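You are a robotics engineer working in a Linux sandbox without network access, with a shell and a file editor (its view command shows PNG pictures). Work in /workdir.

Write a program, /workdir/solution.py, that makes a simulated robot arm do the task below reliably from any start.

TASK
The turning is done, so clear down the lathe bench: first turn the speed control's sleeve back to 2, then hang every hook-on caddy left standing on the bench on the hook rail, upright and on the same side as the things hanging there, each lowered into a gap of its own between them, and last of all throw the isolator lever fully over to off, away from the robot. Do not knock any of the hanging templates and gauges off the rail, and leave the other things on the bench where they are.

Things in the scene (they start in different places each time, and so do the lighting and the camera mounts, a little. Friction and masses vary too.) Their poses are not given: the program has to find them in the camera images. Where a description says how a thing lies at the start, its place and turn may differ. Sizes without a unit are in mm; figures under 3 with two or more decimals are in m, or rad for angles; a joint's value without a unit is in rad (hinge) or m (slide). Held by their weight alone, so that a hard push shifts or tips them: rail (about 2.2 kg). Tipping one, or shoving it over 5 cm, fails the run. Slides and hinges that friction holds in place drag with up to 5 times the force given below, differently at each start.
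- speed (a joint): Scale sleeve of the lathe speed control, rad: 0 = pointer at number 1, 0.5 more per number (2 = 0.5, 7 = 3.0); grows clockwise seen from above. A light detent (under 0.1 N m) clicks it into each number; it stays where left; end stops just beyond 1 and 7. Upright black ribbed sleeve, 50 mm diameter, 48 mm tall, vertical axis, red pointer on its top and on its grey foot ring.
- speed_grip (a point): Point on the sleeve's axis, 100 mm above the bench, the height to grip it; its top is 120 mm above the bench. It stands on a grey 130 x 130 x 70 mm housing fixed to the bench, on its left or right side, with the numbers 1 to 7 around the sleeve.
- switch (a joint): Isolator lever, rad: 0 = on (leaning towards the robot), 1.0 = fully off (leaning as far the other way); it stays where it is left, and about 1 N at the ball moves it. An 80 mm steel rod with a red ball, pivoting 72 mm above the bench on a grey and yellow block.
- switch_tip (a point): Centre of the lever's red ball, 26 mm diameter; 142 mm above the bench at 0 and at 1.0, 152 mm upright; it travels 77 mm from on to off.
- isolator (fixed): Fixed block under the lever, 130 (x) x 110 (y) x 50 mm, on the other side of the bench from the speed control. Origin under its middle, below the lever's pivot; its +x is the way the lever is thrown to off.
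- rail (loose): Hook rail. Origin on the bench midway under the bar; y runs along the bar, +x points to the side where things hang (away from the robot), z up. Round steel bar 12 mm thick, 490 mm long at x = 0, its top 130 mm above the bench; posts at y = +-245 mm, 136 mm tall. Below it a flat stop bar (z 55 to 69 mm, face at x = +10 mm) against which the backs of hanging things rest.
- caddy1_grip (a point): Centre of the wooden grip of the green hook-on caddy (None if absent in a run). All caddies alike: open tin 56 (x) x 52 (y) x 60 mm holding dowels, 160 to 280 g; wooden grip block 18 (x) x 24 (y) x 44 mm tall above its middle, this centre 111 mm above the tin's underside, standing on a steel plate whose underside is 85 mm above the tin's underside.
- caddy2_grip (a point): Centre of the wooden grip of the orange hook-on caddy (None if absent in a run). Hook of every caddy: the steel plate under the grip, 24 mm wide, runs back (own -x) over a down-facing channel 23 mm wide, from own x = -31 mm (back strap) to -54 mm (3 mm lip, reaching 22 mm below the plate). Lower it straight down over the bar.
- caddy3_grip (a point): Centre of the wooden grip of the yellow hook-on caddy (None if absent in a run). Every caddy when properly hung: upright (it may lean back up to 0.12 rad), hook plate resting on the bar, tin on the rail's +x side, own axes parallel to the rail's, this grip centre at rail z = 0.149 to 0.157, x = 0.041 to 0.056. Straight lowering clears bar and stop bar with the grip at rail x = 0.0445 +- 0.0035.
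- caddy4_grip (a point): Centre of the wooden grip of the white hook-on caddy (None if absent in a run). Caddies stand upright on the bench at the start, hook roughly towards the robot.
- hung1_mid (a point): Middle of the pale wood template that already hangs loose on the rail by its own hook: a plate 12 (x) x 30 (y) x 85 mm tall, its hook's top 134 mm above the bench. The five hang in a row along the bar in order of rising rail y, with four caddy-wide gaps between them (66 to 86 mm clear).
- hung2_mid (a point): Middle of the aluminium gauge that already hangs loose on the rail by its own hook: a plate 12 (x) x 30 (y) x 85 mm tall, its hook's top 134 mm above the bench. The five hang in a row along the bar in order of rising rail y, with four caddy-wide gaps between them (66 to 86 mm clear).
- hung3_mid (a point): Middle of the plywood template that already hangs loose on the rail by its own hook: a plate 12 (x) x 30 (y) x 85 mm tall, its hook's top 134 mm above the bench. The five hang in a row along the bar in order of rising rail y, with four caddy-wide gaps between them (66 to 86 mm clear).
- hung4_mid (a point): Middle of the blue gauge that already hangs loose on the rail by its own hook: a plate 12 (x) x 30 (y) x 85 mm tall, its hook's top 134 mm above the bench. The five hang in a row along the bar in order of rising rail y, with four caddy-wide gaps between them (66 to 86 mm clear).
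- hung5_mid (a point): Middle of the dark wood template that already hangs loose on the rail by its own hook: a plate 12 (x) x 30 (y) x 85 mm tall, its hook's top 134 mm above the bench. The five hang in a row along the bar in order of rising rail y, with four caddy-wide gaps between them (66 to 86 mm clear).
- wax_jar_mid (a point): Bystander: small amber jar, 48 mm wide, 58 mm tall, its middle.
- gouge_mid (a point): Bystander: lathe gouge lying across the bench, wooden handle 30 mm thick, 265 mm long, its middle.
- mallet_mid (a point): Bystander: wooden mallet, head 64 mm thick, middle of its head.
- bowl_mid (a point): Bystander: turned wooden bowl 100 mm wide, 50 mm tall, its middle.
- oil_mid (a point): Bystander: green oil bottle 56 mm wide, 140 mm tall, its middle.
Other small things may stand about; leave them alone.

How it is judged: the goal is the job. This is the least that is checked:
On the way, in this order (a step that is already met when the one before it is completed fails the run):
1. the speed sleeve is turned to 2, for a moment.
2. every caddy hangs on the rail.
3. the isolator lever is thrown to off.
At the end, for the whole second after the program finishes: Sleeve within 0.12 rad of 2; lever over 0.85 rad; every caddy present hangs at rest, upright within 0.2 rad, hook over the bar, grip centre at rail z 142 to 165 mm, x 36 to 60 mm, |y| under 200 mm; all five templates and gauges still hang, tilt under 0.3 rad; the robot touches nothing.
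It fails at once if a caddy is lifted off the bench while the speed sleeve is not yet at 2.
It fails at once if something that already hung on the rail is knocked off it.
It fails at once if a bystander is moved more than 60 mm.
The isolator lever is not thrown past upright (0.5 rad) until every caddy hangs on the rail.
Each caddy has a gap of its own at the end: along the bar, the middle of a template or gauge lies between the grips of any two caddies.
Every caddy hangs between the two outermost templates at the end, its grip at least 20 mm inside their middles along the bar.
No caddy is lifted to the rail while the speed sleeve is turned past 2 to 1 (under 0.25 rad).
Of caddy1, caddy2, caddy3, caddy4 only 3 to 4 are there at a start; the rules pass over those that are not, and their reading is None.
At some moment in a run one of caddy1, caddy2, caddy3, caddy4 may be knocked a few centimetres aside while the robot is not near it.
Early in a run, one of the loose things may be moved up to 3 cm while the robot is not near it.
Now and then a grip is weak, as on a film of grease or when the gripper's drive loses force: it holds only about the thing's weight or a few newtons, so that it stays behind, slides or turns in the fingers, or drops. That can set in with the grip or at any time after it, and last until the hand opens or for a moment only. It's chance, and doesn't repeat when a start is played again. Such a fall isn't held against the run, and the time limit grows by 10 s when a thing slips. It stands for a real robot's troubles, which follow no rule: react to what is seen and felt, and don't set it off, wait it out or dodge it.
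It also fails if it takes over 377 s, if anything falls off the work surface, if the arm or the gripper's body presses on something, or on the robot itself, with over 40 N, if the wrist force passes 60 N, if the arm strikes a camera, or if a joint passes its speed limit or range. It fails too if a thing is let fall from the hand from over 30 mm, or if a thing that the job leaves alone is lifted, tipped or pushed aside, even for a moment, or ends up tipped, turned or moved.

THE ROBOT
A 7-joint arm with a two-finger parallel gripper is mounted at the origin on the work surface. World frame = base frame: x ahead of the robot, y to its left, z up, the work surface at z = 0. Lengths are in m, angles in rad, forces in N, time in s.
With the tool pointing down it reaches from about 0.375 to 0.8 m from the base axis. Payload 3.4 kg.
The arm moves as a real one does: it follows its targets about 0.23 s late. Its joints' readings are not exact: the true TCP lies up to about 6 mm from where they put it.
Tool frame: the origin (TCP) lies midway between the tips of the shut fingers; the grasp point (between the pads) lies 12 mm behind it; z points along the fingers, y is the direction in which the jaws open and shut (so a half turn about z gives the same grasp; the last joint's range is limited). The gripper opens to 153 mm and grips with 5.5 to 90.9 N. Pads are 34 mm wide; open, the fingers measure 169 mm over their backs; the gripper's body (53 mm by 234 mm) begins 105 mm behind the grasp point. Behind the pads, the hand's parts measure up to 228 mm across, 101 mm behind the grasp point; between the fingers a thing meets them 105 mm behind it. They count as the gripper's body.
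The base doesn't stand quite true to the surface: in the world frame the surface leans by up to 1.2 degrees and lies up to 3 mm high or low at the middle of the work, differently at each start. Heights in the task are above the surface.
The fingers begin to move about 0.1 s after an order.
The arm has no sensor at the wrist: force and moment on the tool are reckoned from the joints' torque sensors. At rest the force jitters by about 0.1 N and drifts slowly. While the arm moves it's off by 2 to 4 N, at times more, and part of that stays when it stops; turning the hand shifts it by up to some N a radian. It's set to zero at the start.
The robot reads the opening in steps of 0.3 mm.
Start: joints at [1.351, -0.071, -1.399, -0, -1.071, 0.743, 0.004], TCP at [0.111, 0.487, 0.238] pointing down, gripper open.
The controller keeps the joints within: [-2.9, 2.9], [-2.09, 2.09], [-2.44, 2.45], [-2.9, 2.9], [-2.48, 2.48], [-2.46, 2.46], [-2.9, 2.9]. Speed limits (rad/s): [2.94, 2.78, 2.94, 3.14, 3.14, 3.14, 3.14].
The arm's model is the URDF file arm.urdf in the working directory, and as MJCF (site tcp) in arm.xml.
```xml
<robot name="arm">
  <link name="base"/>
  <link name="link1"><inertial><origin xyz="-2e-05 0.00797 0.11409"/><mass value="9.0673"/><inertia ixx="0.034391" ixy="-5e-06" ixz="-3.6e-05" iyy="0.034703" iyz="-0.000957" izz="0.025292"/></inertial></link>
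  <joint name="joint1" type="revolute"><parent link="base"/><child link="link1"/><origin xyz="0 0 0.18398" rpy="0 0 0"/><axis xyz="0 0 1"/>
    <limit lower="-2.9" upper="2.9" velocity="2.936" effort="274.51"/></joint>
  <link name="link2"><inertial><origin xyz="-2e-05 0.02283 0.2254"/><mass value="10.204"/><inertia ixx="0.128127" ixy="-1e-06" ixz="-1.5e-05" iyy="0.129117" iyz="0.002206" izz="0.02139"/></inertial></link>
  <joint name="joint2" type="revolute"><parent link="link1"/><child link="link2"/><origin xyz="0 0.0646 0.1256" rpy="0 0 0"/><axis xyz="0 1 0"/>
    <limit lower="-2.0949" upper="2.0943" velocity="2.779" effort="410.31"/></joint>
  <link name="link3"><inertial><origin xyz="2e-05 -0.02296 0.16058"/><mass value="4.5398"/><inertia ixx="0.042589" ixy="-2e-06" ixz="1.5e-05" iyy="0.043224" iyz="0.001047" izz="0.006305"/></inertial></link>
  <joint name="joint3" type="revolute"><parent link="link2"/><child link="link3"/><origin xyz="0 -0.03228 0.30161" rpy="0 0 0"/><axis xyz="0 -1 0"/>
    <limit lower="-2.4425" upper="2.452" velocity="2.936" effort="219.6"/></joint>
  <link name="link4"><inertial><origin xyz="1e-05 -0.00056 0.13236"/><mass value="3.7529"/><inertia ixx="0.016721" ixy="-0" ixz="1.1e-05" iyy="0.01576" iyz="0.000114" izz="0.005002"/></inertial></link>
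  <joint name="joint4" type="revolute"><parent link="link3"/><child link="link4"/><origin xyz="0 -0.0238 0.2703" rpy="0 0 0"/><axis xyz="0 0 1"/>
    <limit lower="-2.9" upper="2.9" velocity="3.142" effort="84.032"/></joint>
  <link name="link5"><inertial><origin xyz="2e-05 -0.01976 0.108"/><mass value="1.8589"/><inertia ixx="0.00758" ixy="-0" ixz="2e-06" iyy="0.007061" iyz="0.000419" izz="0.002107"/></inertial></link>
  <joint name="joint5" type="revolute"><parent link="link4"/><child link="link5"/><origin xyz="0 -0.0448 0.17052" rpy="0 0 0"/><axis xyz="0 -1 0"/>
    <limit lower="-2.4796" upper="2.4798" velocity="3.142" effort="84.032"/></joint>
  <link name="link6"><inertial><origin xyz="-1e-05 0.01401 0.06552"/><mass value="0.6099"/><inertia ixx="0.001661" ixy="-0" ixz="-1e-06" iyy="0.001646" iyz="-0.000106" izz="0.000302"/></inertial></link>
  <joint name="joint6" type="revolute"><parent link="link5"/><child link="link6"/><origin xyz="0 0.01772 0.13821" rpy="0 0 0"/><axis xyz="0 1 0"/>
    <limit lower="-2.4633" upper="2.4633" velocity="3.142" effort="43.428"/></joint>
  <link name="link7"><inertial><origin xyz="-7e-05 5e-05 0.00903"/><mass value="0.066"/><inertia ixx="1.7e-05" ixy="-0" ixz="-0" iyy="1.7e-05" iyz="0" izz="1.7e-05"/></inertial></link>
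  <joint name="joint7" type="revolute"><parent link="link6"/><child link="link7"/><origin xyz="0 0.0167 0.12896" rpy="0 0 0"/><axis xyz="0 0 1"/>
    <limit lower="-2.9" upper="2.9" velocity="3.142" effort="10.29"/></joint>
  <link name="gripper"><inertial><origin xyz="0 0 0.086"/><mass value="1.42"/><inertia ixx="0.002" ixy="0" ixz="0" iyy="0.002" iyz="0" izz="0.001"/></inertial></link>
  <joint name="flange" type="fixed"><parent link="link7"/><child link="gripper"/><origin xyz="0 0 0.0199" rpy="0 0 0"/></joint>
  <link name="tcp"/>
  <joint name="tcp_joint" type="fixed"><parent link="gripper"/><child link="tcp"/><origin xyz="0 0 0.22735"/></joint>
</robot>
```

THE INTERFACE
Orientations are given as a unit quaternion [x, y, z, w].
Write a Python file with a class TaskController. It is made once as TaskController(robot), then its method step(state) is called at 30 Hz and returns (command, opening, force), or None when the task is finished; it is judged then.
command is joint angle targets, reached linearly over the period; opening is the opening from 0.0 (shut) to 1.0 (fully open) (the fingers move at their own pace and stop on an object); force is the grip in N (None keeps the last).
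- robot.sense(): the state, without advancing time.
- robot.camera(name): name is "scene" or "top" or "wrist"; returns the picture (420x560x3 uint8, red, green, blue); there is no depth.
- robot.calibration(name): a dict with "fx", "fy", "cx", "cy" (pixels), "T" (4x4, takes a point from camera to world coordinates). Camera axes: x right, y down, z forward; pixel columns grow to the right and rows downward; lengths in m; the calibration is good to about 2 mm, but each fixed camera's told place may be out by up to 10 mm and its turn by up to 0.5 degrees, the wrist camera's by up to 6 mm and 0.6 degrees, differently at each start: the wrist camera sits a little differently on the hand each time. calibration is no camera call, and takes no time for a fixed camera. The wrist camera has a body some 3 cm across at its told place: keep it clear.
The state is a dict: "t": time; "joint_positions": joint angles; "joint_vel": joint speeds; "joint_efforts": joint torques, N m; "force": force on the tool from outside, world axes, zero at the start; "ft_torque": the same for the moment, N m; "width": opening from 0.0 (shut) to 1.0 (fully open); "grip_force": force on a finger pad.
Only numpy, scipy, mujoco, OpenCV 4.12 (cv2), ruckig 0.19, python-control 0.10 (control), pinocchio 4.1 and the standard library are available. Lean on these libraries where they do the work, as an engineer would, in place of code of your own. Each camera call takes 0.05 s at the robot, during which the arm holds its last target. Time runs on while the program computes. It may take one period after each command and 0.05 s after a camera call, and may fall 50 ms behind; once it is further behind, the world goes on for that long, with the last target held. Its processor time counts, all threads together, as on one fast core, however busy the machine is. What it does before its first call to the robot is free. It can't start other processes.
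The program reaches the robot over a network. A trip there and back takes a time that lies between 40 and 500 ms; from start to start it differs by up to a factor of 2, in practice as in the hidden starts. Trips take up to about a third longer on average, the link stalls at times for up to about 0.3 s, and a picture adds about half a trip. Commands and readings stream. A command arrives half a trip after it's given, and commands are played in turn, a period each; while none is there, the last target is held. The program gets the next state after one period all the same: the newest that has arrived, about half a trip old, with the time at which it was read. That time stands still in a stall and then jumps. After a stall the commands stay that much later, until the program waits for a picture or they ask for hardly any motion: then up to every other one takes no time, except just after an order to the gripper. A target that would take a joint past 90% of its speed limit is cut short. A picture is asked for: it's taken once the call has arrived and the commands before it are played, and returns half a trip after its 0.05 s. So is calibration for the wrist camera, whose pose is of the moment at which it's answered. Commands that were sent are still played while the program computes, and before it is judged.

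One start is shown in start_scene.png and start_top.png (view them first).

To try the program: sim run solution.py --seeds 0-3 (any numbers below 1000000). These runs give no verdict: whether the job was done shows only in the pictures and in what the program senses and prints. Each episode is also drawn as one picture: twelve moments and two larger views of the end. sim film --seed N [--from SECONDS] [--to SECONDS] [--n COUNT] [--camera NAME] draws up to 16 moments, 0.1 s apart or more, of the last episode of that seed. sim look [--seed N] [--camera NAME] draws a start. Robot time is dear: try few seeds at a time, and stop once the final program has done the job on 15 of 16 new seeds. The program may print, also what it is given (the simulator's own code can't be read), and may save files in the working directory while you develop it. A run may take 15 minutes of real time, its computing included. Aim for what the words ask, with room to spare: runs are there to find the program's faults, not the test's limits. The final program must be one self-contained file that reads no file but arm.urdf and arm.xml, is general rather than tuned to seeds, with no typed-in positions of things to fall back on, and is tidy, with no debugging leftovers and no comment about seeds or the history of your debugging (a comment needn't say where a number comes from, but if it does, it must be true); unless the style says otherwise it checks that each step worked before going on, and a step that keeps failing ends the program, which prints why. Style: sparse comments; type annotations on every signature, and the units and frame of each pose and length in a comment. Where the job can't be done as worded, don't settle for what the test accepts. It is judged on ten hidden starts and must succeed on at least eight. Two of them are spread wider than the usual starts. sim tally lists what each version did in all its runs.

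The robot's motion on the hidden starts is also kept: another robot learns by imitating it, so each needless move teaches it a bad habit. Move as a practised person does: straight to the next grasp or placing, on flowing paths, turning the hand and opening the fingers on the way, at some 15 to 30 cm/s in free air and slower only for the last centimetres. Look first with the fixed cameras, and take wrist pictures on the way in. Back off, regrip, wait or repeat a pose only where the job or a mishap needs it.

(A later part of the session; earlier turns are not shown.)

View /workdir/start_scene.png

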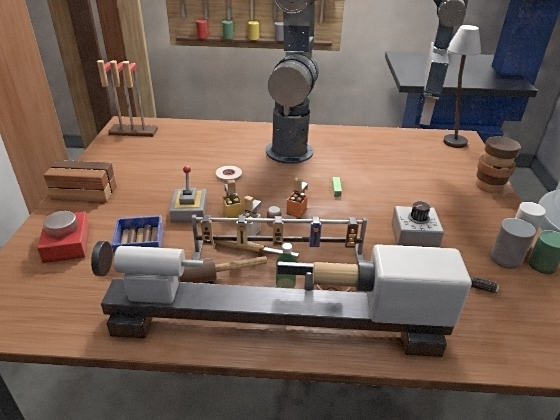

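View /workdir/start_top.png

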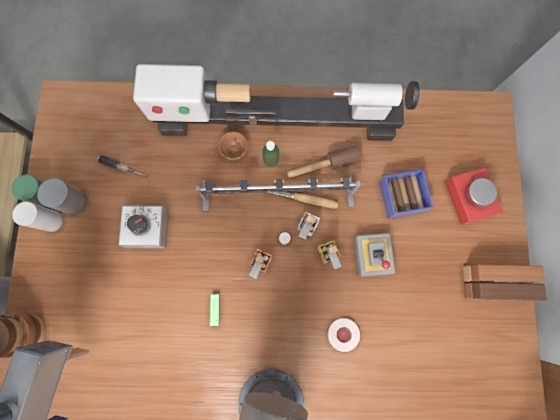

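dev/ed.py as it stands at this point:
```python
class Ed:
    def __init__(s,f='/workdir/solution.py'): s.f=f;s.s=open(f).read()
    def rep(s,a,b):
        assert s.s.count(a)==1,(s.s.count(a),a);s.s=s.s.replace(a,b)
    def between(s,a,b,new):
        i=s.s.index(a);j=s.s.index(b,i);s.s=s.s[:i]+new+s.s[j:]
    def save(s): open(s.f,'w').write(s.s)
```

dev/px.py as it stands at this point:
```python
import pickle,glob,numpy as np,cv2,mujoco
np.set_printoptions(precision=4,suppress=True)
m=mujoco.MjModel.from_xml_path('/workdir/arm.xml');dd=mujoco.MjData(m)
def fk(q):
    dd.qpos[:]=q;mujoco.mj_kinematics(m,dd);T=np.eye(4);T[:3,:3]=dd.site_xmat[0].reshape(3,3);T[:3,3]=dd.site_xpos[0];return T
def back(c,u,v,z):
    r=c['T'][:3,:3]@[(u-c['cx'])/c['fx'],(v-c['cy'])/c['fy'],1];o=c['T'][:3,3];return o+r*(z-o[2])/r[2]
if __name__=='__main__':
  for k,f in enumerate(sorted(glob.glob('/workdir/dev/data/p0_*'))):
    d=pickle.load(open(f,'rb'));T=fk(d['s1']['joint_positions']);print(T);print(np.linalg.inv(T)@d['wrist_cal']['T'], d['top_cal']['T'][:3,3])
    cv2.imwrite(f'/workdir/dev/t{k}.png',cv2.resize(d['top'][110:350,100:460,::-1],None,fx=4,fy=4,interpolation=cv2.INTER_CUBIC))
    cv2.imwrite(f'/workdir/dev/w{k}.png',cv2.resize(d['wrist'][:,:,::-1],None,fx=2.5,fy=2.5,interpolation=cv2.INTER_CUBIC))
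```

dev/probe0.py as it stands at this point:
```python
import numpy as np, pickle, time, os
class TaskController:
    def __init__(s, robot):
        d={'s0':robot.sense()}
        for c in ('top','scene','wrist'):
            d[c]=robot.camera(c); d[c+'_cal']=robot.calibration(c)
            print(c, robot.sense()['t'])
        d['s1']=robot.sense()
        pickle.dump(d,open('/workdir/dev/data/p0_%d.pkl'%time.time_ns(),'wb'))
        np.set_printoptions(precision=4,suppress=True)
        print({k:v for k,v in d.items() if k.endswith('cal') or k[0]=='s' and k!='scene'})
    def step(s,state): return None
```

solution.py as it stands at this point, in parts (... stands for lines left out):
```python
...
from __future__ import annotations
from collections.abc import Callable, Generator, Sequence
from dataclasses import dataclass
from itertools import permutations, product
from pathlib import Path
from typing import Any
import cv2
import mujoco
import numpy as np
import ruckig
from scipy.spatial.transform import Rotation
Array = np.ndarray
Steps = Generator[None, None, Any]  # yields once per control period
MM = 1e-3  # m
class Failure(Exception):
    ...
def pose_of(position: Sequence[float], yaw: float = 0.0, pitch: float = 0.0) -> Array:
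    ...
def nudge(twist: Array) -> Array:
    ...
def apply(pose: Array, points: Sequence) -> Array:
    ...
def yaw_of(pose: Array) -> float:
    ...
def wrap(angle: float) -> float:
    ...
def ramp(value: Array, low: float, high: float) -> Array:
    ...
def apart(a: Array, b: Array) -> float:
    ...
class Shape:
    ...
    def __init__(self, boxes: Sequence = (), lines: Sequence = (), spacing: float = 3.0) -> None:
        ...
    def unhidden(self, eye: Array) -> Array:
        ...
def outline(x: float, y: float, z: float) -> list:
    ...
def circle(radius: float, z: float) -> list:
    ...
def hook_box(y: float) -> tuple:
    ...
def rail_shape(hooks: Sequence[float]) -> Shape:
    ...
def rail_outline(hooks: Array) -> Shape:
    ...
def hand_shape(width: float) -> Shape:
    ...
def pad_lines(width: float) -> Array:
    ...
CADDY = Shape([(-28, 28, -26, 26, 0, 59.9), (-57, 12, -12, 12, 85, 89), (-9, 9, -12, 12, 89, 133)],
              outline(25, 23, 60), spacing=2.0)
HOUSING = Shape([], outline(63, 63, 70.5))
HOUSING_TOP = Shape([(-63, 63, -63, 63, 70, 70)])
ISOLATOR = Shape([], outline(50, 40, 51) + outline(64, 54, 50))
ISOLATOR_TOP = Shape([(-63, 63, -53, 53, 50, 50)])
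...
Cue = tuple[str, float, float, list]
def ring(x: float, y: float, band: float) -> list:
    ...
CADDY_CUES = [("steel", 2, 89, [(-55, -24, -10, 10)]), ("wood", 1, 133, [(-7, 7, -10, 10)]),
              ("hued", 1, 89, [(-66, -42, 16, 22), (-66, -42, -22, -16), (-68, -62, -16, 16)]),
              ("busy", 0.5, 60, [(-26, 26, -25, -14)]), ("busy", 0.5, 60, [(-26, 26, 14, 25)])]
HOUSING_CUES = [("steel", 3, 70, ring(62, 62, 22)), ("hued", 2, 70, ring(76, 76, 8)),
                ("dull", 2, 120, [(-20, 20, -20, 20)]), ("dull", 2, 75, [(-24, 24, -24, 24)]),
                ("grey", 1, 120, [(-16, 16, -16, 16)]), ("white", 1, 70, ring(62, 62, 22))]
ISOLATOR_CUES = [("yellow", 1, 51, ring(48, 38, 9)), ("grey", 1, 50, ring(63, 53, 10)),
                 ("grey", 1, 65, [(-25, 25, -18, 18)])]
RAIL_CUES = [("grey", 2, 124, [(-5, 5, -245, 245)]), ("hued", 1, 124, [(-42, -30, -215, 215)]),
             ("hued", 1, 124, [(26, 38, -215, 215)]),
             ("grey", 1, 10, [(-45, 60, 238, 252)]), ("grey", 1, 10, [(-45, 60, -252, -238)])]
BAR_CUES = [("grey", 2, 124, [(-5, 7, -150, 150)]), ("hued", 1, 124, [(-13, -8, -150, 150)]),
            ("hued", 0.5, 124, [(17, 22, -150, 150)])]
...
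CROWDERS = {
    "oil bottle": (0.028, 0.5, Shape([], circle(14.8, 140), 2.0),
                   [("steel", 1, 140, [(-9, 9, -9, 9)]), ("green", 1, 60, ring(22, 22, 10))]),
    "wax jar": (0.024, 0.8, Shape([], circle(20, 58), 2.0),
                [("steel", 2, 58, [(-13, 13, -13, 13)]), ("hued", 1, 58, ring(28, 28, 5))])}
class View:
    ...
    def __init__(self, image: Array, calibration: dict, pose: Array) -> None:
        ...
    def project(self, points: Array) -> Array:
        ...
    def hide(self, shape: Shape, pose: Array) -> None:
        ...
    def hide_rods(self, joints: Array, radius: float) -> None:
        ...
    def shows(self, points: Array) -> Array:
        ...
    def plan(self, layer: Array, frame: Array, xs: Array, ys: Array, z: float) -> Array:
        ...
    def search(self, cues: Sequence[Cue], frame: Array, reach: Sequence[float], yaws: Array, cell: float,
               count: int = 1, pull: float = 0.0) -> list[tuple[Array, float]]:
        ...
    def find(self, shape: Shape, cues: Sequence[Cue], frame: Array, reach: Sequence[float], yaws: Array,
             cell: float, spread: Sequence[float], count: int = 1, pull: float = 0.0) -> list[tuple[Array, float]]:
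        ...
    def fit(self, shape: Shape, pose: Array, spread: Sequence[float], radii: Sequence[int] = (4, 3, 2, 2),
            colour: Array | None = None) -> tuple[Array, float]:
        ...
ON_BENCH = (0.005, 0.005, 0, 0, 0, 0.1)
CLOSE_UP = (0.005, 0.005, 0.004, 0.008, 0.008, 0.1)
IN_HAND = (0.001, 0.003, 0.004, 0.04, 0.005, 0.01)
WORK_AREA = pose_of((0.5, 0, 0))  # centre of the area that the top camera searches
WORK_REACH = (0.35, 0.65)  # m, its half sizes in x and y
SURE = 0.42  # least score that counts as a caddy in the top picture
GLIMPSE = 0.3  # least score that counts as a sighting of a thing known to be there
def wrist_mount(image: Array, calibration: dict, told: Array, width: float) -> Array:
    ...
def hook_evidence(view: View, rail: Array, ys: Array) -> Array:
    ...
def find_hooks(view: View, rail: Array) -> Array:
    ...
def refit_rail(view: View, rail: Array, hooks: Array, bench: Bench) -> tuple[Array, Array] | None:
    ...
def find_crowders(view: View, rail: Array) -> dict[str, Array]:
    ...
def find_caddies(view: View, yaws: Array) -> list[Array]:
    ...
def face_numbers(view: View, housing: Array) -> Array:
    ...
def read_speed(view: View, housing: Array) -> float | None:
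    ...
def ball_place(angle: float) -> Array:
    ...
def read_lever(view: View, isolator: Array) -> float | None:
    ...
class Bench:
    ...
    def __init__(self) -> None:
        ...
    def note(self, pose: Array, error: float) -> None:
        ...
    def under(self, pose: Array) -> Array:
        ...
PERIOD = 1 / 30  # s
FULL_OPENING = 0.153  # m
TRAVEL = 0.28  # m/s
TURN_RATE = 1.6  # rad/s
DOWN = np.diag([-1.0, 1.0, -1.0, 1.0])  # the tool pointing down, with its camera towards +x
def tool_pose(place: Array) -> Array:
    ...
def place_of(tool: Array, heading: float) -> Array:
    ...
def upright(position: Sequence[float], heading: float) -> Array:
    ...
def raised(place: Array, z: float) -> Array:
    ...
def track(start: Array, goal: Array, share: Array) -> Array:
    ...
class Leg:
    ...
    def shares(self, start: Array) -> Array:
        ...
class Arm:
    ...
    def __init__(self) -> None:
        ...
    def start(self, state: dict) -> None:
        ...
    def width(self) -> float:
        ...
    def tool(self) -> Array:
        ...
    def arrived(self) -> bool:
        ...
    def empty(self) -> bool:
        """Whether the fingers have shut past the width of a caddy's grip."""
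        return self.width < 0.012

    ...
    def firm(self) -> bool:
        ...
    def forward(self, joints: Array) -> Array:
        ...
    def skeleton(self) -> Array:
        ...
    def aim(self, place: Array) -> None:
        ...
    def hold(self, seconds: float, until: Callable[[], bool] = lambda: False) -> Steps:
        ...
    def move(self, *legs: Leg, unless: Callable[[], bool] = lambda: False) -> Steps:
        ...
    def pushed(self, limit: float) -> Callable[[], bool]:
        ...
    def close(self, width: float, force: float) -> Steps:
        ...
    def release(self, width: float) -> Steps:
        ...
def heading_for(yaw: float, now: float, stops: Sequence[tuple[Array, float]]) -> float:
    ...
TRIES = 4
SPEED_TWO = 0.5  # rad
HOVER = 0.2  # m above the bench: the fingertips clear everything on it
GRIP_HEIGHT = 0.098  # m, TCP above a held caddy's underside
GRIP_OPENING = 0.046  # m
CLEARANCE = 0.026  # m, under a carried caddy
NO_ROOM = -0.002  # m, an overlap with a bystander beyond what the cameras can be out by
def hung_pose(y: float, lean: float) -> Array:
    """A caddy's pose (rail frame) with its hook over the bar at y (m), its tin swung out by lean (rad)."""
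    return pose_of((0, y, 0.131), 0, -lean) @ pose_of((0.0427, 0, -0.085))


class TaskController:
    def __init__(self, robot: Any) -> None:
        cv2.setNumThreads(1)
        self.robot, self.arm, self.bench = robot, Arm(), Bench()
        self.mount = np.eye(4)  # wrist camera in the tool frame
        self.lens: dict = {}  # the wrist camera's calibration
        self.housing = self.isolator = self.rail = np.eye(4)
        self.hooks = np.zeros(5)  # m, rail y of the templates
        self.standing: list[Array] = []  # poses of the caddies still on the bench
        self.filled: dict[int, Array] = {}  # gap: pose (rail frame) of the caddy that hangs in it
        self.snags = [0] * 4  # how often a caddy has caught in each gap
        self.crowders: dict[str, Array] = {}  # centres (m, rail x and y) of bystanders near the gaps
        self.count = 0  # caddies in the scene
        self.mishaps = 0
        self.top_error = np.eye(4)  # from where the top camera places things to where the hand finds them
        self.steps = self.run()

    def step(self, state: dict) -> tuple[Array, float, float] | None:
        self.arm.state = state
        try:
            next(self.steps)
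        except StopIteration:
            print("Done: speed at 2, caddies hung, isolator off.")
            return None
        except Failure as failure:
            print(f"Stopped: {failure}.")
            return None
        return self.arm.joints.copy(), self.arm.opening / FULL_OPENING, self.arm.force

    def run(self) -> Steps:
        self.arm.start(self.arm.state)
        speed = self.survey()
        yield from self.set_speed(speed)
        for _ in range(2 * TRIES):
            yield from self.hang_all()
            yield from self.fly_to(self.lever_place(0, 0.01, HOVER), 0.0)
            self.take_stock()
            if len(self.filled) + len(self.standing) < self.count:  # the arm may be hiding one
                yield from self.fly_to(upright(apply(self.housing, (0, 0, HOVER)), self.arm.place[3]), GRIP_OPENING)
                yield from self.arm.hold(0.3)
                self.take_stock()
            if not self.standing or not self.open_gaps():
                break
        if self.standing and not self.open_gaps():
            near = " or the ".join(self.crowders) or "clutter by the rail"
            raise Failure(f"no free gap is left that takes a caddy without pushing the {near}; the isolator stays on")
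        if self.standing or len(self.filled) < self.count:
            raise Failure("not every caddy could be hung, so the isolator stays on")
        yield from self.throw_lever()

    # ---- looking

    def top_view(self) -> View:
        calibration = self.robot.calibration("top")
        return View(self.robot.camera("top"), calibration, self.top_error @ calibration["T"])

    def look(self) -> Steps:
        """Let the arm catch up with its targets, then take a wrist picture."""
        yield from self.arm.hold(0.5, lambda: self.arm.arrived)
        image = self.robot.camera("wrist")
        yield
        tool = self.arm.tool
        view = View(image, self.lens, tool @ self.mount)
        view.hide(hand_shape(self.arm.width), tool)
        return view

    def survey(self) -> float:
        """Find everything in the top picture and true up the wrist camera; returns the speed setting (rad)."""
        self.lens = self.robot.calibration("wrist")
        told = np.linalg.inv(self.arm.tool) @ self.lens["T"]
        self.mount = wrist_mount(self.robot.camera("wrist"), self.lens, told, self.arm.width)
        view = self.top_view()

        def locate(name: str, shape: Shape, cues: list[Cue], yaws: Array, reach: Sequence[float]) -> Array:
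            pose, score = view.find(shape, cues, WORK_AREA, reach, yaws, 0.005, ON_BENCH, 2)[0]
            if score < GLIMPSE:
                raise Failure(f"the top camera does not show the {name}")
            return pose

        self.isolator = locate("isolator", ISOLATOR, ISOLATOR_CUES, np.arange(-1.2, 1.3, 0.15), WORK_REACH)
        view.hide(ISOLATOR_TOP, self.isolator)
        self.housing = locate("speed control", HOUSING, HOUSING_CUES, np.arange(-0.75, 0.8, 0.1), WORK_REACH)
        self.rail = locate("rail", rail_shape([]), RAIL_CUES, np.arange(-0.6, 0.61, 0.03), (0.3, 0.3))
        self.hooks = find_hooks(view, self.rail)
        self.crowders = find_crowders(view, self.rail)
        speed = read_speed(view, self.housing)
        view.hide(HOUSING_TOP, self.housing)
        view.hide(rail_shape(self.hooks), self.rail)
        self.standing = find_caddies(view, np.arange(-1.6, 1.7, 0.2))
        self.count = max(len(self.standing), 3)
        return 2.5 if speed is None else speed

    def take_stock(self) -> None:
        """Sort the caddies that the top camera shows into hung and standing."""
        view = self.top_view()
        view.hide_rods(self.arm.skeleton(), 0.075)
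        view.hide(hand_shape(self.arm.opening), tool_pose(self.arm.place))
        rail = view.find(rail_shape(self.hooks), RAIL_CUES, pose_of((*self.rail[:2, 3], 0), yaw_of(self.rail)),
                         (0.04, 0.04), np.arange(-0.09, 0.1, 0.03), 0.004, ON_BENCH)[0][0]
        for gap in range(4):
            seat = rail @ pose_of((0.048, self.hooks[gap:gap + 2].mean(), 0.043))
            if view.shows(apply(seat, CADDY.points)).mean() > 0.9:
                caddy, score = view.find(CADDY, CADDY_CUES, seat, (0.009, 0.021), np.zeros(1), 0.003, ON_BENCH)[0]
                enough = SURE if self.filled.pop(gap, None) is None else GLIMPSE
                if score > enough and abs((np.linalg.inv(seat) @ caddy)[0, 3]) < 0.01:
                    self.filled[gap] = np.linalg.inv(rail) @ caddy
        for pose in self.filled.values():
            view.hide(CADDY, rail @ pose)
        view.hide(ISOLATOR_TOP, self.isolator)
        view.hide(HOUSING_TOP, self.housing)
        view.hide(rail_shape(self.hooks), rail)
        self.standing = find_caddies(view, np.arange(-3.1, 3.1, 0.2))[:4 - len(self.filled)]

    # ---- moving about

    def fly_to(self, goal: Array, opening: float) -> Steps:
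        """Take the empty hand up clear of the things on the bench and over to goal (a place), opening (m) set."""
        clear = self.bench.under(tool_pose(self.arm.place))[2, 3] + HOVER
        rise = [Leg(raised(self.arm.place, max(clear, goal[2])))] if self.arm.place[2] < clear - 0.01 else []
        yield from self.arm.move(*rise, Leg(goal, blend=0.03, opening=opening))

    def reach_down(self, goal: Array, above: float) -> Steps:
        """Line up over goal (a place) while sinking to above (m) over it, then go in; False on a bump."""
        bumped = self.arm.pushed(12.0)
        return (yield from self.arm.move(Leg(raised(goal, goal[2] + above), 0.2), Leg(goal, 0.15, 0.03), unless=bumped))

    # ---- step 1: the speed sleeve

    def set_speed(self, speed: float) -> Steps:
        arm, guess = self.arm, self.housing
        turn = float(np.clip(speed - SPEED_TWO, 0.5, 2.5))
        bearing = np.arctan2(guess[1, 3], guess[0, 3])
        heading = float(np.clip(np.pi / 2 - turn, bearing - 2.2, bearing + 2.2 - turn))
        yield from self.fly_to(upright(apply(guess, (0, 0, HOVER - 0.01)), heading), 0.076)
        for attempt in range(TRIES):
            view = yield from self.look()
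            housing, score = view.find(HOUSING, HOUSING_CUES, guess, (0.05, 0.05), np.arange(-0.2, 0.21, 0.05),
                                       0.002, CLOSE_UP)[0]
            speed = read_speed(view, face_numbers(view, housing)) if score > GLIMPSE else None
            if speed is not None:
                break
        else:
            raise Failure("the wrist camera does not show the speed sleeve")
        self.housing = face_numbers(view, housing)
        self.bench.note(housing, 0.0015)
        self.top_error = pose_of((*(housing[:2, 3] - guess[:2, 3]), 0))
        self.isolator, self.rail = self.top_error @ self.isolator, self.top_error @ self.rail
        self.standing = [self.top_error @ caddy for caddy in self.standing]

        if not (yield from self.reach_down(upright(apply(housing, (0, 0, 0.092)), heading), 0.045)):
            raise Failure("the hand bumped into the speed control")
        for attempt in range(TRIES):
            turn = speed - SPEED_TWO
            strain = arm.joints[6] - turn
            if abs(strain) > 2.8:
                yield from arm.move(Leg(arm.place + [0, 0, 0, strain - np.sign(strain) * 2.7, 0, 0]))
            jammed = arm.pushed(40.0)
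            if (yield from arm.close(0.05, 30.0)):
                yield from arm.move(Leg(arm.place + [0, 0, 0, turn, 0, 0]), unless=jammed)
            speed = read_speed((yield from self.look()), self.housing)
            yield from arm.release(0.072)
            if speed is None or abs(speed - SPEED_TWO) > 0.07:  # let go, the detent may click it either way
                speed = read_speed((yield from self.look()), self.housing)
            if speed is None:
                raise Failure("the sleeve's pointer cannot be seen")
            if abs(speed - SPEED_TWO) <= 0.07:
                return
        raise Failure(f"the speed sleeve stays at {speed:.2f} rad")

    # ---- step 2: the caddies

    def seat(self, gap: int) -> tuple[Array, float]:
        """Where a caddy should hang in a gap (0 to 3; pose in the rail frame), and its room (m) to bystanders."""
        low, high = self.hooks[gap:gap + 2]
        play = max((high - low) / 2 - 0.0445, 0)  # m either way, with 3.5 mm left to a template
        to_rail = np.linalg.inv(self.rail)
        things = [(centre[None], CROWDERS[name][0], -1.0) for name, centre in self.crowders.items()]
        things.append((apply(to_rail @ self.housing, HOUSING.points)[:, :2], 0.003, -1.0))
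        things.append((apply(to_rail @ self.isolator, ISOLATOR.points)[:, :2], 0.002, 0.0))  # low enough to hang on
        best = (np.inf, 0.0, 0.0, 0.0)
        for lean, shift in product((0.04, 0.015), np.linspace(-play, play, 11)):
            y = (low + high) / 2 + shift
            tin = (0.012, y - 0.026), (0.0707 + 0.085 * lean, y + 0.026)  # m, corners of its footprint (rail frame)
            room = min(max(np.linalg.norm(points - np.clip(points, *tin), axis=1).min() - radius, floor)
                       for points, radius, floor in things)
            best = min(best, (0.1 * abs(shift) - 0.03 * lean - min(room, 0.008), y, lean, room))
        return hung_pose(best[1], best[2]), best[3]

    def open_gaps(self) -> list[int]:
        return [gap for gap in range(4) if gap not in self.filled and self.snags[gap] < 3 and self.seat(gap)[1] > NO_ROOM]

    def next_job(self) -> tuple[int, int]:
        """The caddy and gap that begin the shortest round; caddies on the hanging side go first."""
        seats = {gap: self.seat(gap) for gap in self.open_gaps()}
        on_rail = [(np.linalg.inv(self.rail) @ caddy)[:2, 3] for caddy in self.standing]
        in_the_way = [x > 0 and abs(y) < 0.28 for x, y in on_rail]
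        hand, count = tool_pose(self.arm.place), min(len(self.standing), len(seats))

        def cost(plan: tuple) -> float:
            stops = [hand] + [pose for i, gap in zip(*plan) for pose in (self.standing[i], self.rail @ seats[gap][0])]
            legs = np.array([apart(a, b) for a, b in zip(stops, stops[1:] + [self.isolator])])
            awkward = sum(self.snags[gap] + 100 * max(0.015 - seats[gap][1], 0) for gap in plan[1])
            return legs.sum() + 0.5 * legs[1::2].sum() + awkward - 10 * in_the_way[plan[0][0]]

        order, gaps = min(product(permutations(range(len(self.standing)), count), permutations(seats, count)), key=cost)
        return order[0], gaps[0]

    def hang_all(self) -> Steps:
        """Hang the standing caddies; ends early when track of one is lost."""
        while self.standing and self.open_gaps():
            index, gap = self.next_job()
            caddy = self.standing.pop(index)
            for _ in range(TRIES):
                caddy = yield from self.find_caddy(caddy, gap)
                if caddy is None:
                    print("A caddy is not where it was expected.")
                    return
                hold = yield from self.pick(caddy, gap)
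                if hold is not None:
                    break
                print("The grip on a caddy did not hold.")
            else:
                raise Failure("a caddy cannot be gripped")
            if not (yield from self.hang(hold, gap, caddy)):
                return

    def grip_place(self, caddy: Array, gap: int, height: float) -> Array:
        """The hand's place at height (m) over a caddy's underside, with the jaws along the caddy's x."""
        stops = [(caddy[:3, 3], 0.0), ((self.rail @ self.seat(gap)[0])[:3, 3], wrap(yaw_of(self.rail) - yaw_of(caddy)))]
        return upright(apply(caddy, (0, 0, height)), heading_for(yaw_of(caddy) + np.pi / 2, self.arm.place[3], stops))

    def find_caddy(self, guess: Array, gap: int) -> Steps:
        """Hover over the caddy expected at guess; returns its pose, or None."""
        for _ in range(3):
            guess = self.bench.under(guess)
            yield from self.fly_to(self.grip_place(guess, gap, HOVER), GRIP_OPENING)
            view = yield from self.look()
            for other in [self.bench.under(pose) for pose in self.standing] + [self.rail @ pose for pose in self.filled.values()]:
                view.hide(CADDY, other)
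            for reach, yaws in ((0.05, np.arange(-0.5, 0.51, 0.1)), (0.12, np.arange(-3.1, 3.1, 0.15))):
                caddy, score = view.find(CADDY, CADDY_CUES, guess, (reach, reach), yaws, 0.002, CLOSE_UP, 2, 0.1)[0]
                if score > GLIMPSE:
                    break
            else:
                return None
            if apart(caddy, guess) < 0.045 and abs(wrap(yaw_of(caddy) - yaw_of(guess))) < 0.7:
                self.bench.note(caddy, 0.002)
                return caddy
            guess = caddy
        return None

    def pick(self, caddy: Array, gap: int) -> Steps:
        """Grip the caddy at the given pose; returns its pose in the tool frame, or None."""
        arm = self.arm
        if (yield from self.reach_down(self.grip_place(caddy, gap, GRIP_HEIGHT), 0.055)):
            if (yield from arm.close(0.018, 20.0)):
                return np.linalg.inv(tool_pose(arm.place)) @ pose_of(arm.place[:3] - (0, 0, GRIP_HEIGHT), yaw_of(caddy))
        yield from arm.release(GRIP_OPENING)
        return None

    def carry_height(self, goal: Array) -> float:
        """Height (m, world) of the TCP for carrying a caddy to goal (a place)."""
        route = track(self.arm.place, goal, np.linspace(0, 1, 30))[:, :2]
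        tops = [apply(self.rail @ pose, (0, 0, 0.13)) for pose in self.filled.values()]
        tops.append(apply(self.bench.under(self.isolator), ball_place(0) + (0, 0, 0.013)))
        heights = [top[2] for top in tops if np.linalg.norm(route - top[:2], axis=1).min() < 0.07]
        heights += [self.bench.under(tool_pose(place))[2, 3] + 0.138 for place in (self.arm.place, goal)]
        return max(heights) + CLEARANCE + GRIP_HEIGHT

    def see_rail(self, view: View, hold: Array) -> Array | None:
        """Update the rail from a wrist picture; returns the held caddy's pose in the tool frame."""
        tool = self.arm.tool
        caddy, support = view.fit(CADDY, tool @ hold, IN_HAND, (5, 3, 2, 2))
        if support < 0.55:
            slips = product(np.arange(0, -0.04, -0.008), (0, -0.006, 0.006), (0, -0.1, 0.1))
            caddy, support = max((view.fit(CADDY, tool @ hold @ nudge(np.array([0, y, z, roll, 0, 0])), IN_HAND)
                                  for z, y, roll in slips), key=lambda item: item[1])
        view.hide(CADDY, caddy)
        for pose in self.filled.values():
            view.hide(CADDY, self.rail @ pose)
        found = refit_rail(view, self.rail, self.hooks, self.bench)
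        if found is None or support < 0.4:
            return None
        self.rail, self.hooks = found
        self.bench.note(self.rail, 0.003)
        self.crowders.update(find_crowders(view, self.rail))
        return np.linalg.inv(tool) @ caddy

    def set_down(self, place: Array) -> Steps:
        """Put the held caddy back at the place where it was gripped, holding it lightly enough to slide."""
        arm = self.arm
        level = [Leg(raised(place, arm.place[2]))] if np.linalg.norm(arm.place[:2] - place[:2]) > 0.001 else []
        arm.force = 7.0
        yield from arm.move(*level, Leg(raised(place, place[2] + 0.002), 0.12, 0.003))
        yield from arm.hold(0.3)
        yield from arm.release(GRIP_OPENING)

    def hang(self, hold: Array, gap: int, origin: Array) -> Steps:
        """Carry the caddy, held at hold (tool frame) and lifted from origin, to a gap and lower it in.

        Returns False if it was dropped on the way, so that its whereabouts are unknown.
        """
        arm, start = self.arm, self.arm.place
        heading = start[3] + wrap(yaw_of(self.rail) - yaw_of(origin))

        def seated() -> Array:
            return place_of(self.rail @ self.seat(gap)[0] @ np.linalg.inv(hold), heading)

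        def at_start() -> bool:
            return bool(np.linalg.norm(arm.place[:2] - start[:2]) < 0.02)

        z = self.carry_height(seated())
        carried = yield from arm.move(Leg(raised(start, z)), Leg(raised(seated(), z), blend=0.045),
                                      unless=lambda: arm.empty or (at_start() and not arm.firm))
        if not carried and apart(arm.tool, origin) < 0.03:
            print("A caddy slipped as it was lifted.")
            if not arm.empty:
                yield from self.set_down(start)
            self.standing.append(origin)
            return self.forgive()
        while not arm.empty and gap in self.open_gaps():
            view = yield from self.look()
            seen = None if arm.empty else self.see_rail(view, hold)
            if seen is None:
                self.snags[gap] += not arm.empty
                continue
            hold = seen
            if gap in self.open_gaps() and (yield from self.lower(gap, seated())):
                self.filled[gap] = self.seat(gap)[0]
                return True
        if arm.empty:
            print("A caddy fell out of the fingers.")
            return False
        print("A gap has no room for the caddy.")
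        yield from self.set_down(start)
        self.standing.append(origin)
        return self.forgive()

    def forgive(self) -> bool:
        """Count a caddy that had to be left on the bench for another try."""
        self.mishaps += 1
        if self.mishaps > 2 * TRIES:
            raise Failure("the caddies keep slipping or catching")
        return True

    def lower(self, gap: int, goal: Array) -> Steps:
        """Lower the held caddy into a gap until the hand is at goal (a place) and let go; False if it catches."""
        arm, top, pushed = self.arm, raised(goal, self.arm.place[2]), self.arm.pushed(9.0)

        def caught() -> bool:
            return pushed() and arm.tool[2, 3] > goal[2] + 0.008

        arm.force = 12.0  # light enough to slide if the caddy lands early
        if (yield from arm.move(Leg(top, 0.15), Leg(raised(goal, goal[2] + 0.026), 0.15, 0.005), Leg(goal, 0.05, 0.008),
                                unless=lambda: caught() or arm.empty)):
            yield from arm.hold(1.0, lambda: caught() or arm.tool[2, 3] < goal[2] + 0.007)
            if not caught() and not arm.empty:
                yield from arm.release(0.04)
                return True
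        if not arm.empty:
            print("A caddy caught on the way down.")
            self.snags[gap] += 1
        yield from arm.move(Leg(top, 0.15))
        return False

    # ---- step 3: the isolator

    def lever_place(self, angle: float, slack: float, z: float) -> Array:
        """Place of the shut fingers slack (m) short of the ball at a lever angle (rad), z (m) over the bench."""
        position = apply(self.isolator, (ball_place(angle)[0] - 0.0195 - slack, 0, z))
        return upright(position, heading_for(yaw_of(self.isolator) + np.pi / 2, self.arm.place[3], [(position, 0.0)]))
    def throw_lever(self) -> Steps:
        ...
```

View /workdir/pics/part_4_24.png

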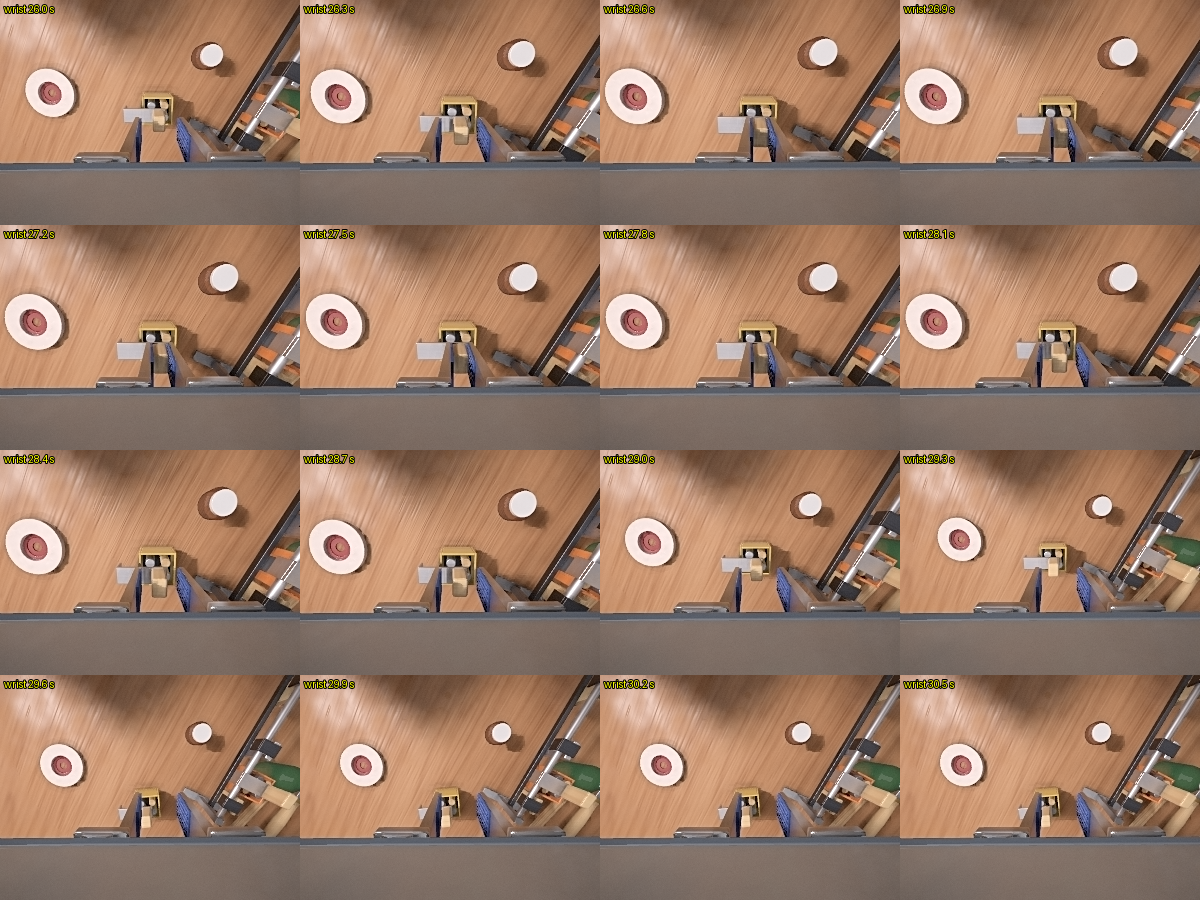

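```bash
cd /workdir && python - <<'E'
import sys;sys.path.insert(0,'/workdir/dev')
from ed import Ed
e=Ed()
e.rep('''        """Whether the fingers have shut past the width of a caddy's grip."""
        return self.width < 0.012
''','''        """Whether the fingers are ordered open or have shut past the width of a caddy's grip."""
        return self.opening > 0 or self.width < 0.015
''')
e.rep('''            if len(self.filled) + len(self.standing) < self.count:  # the arm may be hiding one
''','''            if not self.standing and len(self.filled) < self.count:  # the arm may be hiding one
''')
e.rep('''        if self.standing or len(self.filled) < self.count:
            raise Failure("not every caddy could be hung, so the isolator stays on")
''','''        if self.standing or len(self.filled) < self.count:
            raise Failure("a caddy has toppled, is out of sight or cannot be hung; the isolator stays on")
''')
e.between('''        def caught() -> bool:''','''    # ---- step 3''','''        def upset() -> bool:
            if arm.empty:
                arm.opening = GRIP_OPENING  # shut fingertips would land on the fallen caddy's grip
            return arm.empty or (pushed() and arm.tool[2, 3] > goal[2] + 0.008)

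        arm.force = 12.0  # light enough to slide if the caddy lands early
        if (yield from arm.move(Leg(top, 0.15), Leg(raised(goal, goal[2] + 0.03), 0.12, 0.005),
                                Leg(goal, 0.05, 0.008), unless=upset)):
            yield from arm.hold(1.0, lambda: upset() or arm.tool[2, 3] < goal[2] + 0.007)
            if not upset():
                yield from arm.release(0.04)
                return True
        if not arm.empty:
            print("A caddy caught on the way down.")
            self.snags[gap] += 1
        yield from arm.move(Leg(top, 0.2))
        return False

''')
e.save()
E
python - <<'E'
import pickle,numpy as np,sys
sys.path.insert(0,'/workdir/dev')
np.set_printoptions(precision=3,suppress=True,linewidth=200)
d=pickle.load(open('/workdir/dev/data/run_1744606639.pkl','rb'))
from px import fk
for l in d['log']:
    if 19.8<l['t']<23.2: print(round(l['t'],2),round(l['width']*153,1),round(l['op']*1e3),round(l['grip_force'],1),np.array(l['force']).round(1),l['place'][2].round(3),fk(l['joint_positions'])[2,3].round(3))
E
```

```text
20.03 17.9 0 20.0 [-0.1  0.7 -2.5] 0.257 0.258
20.23 17.9 0 20.0 [-0.  -0.1 -2.4] 0.257 0.258
20.27 17.9 0 20.0 [-0.2 -0.2 -2.5] 0.257 0.258
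20.29 17.9 0 20.0 [-0.2 -0.2 -2.6] 0.257 0.257
20.32 17.9 0 20.0 [-0.3 -0.2 -2.6] 0.257 0.257
20.35 17.9 0 20.0 [-0.1 -0.1 -2.6] 0.257 0.257
20.38 17.9 0 20.0 [-0.  -0.1 -2.6] 0.257 0.257
20.41 17.9 0 20.0 [-0.2 -0.2 -2.6] 0.257 0.257
20.44 17.9 0 20.0 [-0.  -0.2 -2.7] 0.257 0.257
20.52 17.9 0 12.0 [-0.  -0.1 -2.6] 0.257 0.257
20.54 17.9 0 12.0 [-0.  -0.1 -2.6] 0.256 0.257
20.57 17.9 0 12.0 [ 0.1 -0.1 -2.7] 0.255 0.257
20.62 17.9 0 12.0 [ 0.  -0.1 -2.7] 0.252 0.257
20.65 17.9 0 12.0 [-0.1 -0.2 -2.7] 0.25 0.257
20.68 17.9 0 12.0 [-0.2 -0.  -2.6] 0.246 0.257
20.71 17.9 0 12.0 [-0.   0.1 -2.8] 0.242 0.258
20.74 17.9 0 12.0 [-0.1  0.3 -2.4] 0.238 0.258
20.77 17.9 0 12.0 [-0.1  0.5 -2.6] 0.233 0.258
20.81 17.9 0 12.0 [-0.5  0.4 -2.6] 0.228 0.258
20.84 17.9 0 12.0 [-0.3  0.5 -2.7] 0.223 0.258
20.88 17.9 0 12.0 [-0.3  0.5 -2.5] 0.218 0.258
20.91 17.9 0 12.0 [-0.3  0.3 -2.4] 0.213 0.258
20.95 17.9 0 12.0 [-0.9  0.2 -1.9] 0.209 0.257
20.98 17.9 0 12.0 [-0.5  0.3 -1.3] 0.204 0.257
21.01 17.9 0 12.0 [-0.5  0.  -1. ] 0.199 0.257
21.04 17.9 0 12.0 [ 0.1  0.4 -0.6] 0.194 0.256
21.07 17.9 0 12.0 [-0.1  0.2 -1.1] 0.189 0.255
21.11 17.9 0 12.0 [-0.9  0.6 -0.4] 0.185 0.253
21.14 17.9 0 12.0 [ 0.5  0.9 -0.7] 0.181 0.251
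21.15 17.9 0 12.0 [ 0.4  1.  -0.6] 0.177 0.25
21.16 17.9 0 12.0 [ 0.7  1.2 -0.9] 0.174 0.249
21.19 17.9 0 12.0 [ 0.9 -0.  -1.7] 0.172 0.246
21.23 17.9 0 12.0 [ 0.9 -0.7 -0.5] 0.17 0.242
21.31 17.9 0 12.0 [ 0.5 -0.4 -2.1] 0.169 0.231
21.32 17.9 0 12.0 [ 0.2 -0.1 -2.5] 0.167 0.23
21.35 17.9 0 12.0 [-1.1 -0.2 -2.8] 0.165 0.225
21.38 17.9 0 12.0 [-0.4 -0.9 -2.4] 0.164 0.22
21.44 17.9 0 12.0 [ 0.2  1.2 -1.8] 0.162 0.212
21.47 17.9 0 12.0 [-0.5  0.5 -2.3] 0.16 0.209
21.5 17.9 0 12.0 [-0.9  0.4 -2.7] 0.159 0.204
21.53 17.9 0 12.0 [-0.1  0.2 -3.5] 0.157 0.2
21.57 17.9 0 12.0 [ 0.3 -0.5 -2.3] 0.156 0.195
21.61 17.9 0 12.0 [ 0.9 -0.6 -2.1] 0.154 0.191
21.63 17.9 0 12.0 [ 0.5 -0.9 -1.8] 0.152 0.188
21.67 17.9 0 12.0 [-0.6 -0.4 -2.2] 0.151 0.185
21.7 17.9 0 12.0 [ 0.2 -0.3 -2.6] 0.149 0.181
21.74 17.9 0 12.0 [-0.8 -0.8 -2.4] 0.147 0.178
21.77 17.9 0 12.0 [-0.8 -0.6 -2.1] 0.146 0.175
21.82 17.9 0 12.0 [-0.9  0.1 -1.5] 0.145 0.172
21.85 17.9 0 12.0 [-1.8  0.6 -2. ] 0.144 0.17
21.88 17.9 0 12.0 [-1.6  0.8 -2.5] 0.144 0.168
21.92 17.9 0 12.0 [-1.3  0.2 -2.5] 0.143 0.167
21.94 17.9 0 12.0 [-1.2  0.2 -1.2] 0.143 0.165
21.98 17.9 0 12.0 [ 0.1  0.2 -1.3] 0.143 0.164
22.01 17.9 0 12.0 [-0.3 -0.1 -2. ] 0.143 0.162
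22.04 17.9 0 12.0 [-1.1 -0.2 -2.2] 0.143 0.16
22.07 17.9 0 12.0 [-0.8  0.3 -2.3] 0.143 0.158
22.1 17.9 0 12.0 [-0.7  0.3 -1.7] 0.143 0.157
22.13 17.9 0 12.0 [-0.1  0.1 -1.3] 0.143 0.155
22.17 17.9 0 12.0 [-0.7  0.  -1.9] 0.143 0.154
22.19 17.9 0 12.0 [-0.4 -0.1 -1.8] 0.143 0.152
22.23 17.9 0 12.0 [ 0.2 -0.2 -1.1] 0.143 0.151
22.27 17.9 40 12.0 [-0.6 -0.2 -2. ] 0.143 0.149
22.3 17.9 40 12.0 [-1.7 -0.  -1.5] 0.143 0.147
22.33 17.9 40 12.0 [-1.4  0.1 -1.9] 0.143 0.146
22.37 17.9 40 12.0 [-1.8  0.3 -2.3] 0.143 0.145
22.4 17.9 40 12.0 [-1.9  0.2 -1.9] 0.143 0.145
22.45 17.9 40 12.0 [-2.3  1.   3.1] 0.143 0.144
22.48 17.9 40 12.0 [-2.6  1.1  3.7] 0.143 0.144
22.51 17.9 40 12.0 [-2.8  1.2  3.7] 0.143 0.144
22.54 17.9 40 12.0 [-2.9  0.8  4.1] 0.143 0.144
22.56 17.9 40 12.0 [-3.   0.6  4.2] 0.143 0.144
22.59 17.9 40 12.0 [-2.6  0.9  4. ] 0.143 0.144
22.62 17.9 40 12.0 [-3.   0.8  4.3] 0.143 0.144
22.64 18.8 40 0.2 [-1.6  0.7 -0.1] 0.143 0.144
22.68 22.9 40 0.3 [-1.1  0.8 -0.2] 0.143 0.144
22.71 28.4 40 0.2 [-1.3  1.  -0.7] 0.144 0.144
22.78 37.5 40 0.0 [-1.   0.7 -0. ] 0.144 0.144
22.81 38.7 40 0.0 [-1.2  0.7  0. ] 0.145 0.144
22.84 39.3 40 0.0 [-1.3  0.6 -0.1] 0.146 0.144
22.88 39.6 40 0.0 [-1.2  0.6  0. ] 0.148 0.144
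22.91 39.9 40 0.0 [-1.2  0.6  0. ] 0.151 0.144
22.94 39.9 40 0.0 [-1.3  0.5  0. ] 0.154 0.144
22.98 39.9 40 0.0 [-1.3  0.5  0.1] 0.158 0.143
23.02 39.9 40 0.0 [-1.2  0.6 -0. ] 0.162 0.143
23.02 39.9 40 0.0 [-1.2  0.5 -0. ] 0.167 0.143
23.06 39.9 40 0.0 [-1.2  0.5 -0.1] 0.171 0.143
23.09 39.9 40 0.0 [-1.1  0.5 -0.2] 0.176 0.143
23.15 39.9 40 0.0 [-1.1  0.7 -0.3] 0.18 0.143
23.18 39.9 40 0.0 [-0.6  0.5 -0.6] 0.184 0.143
```

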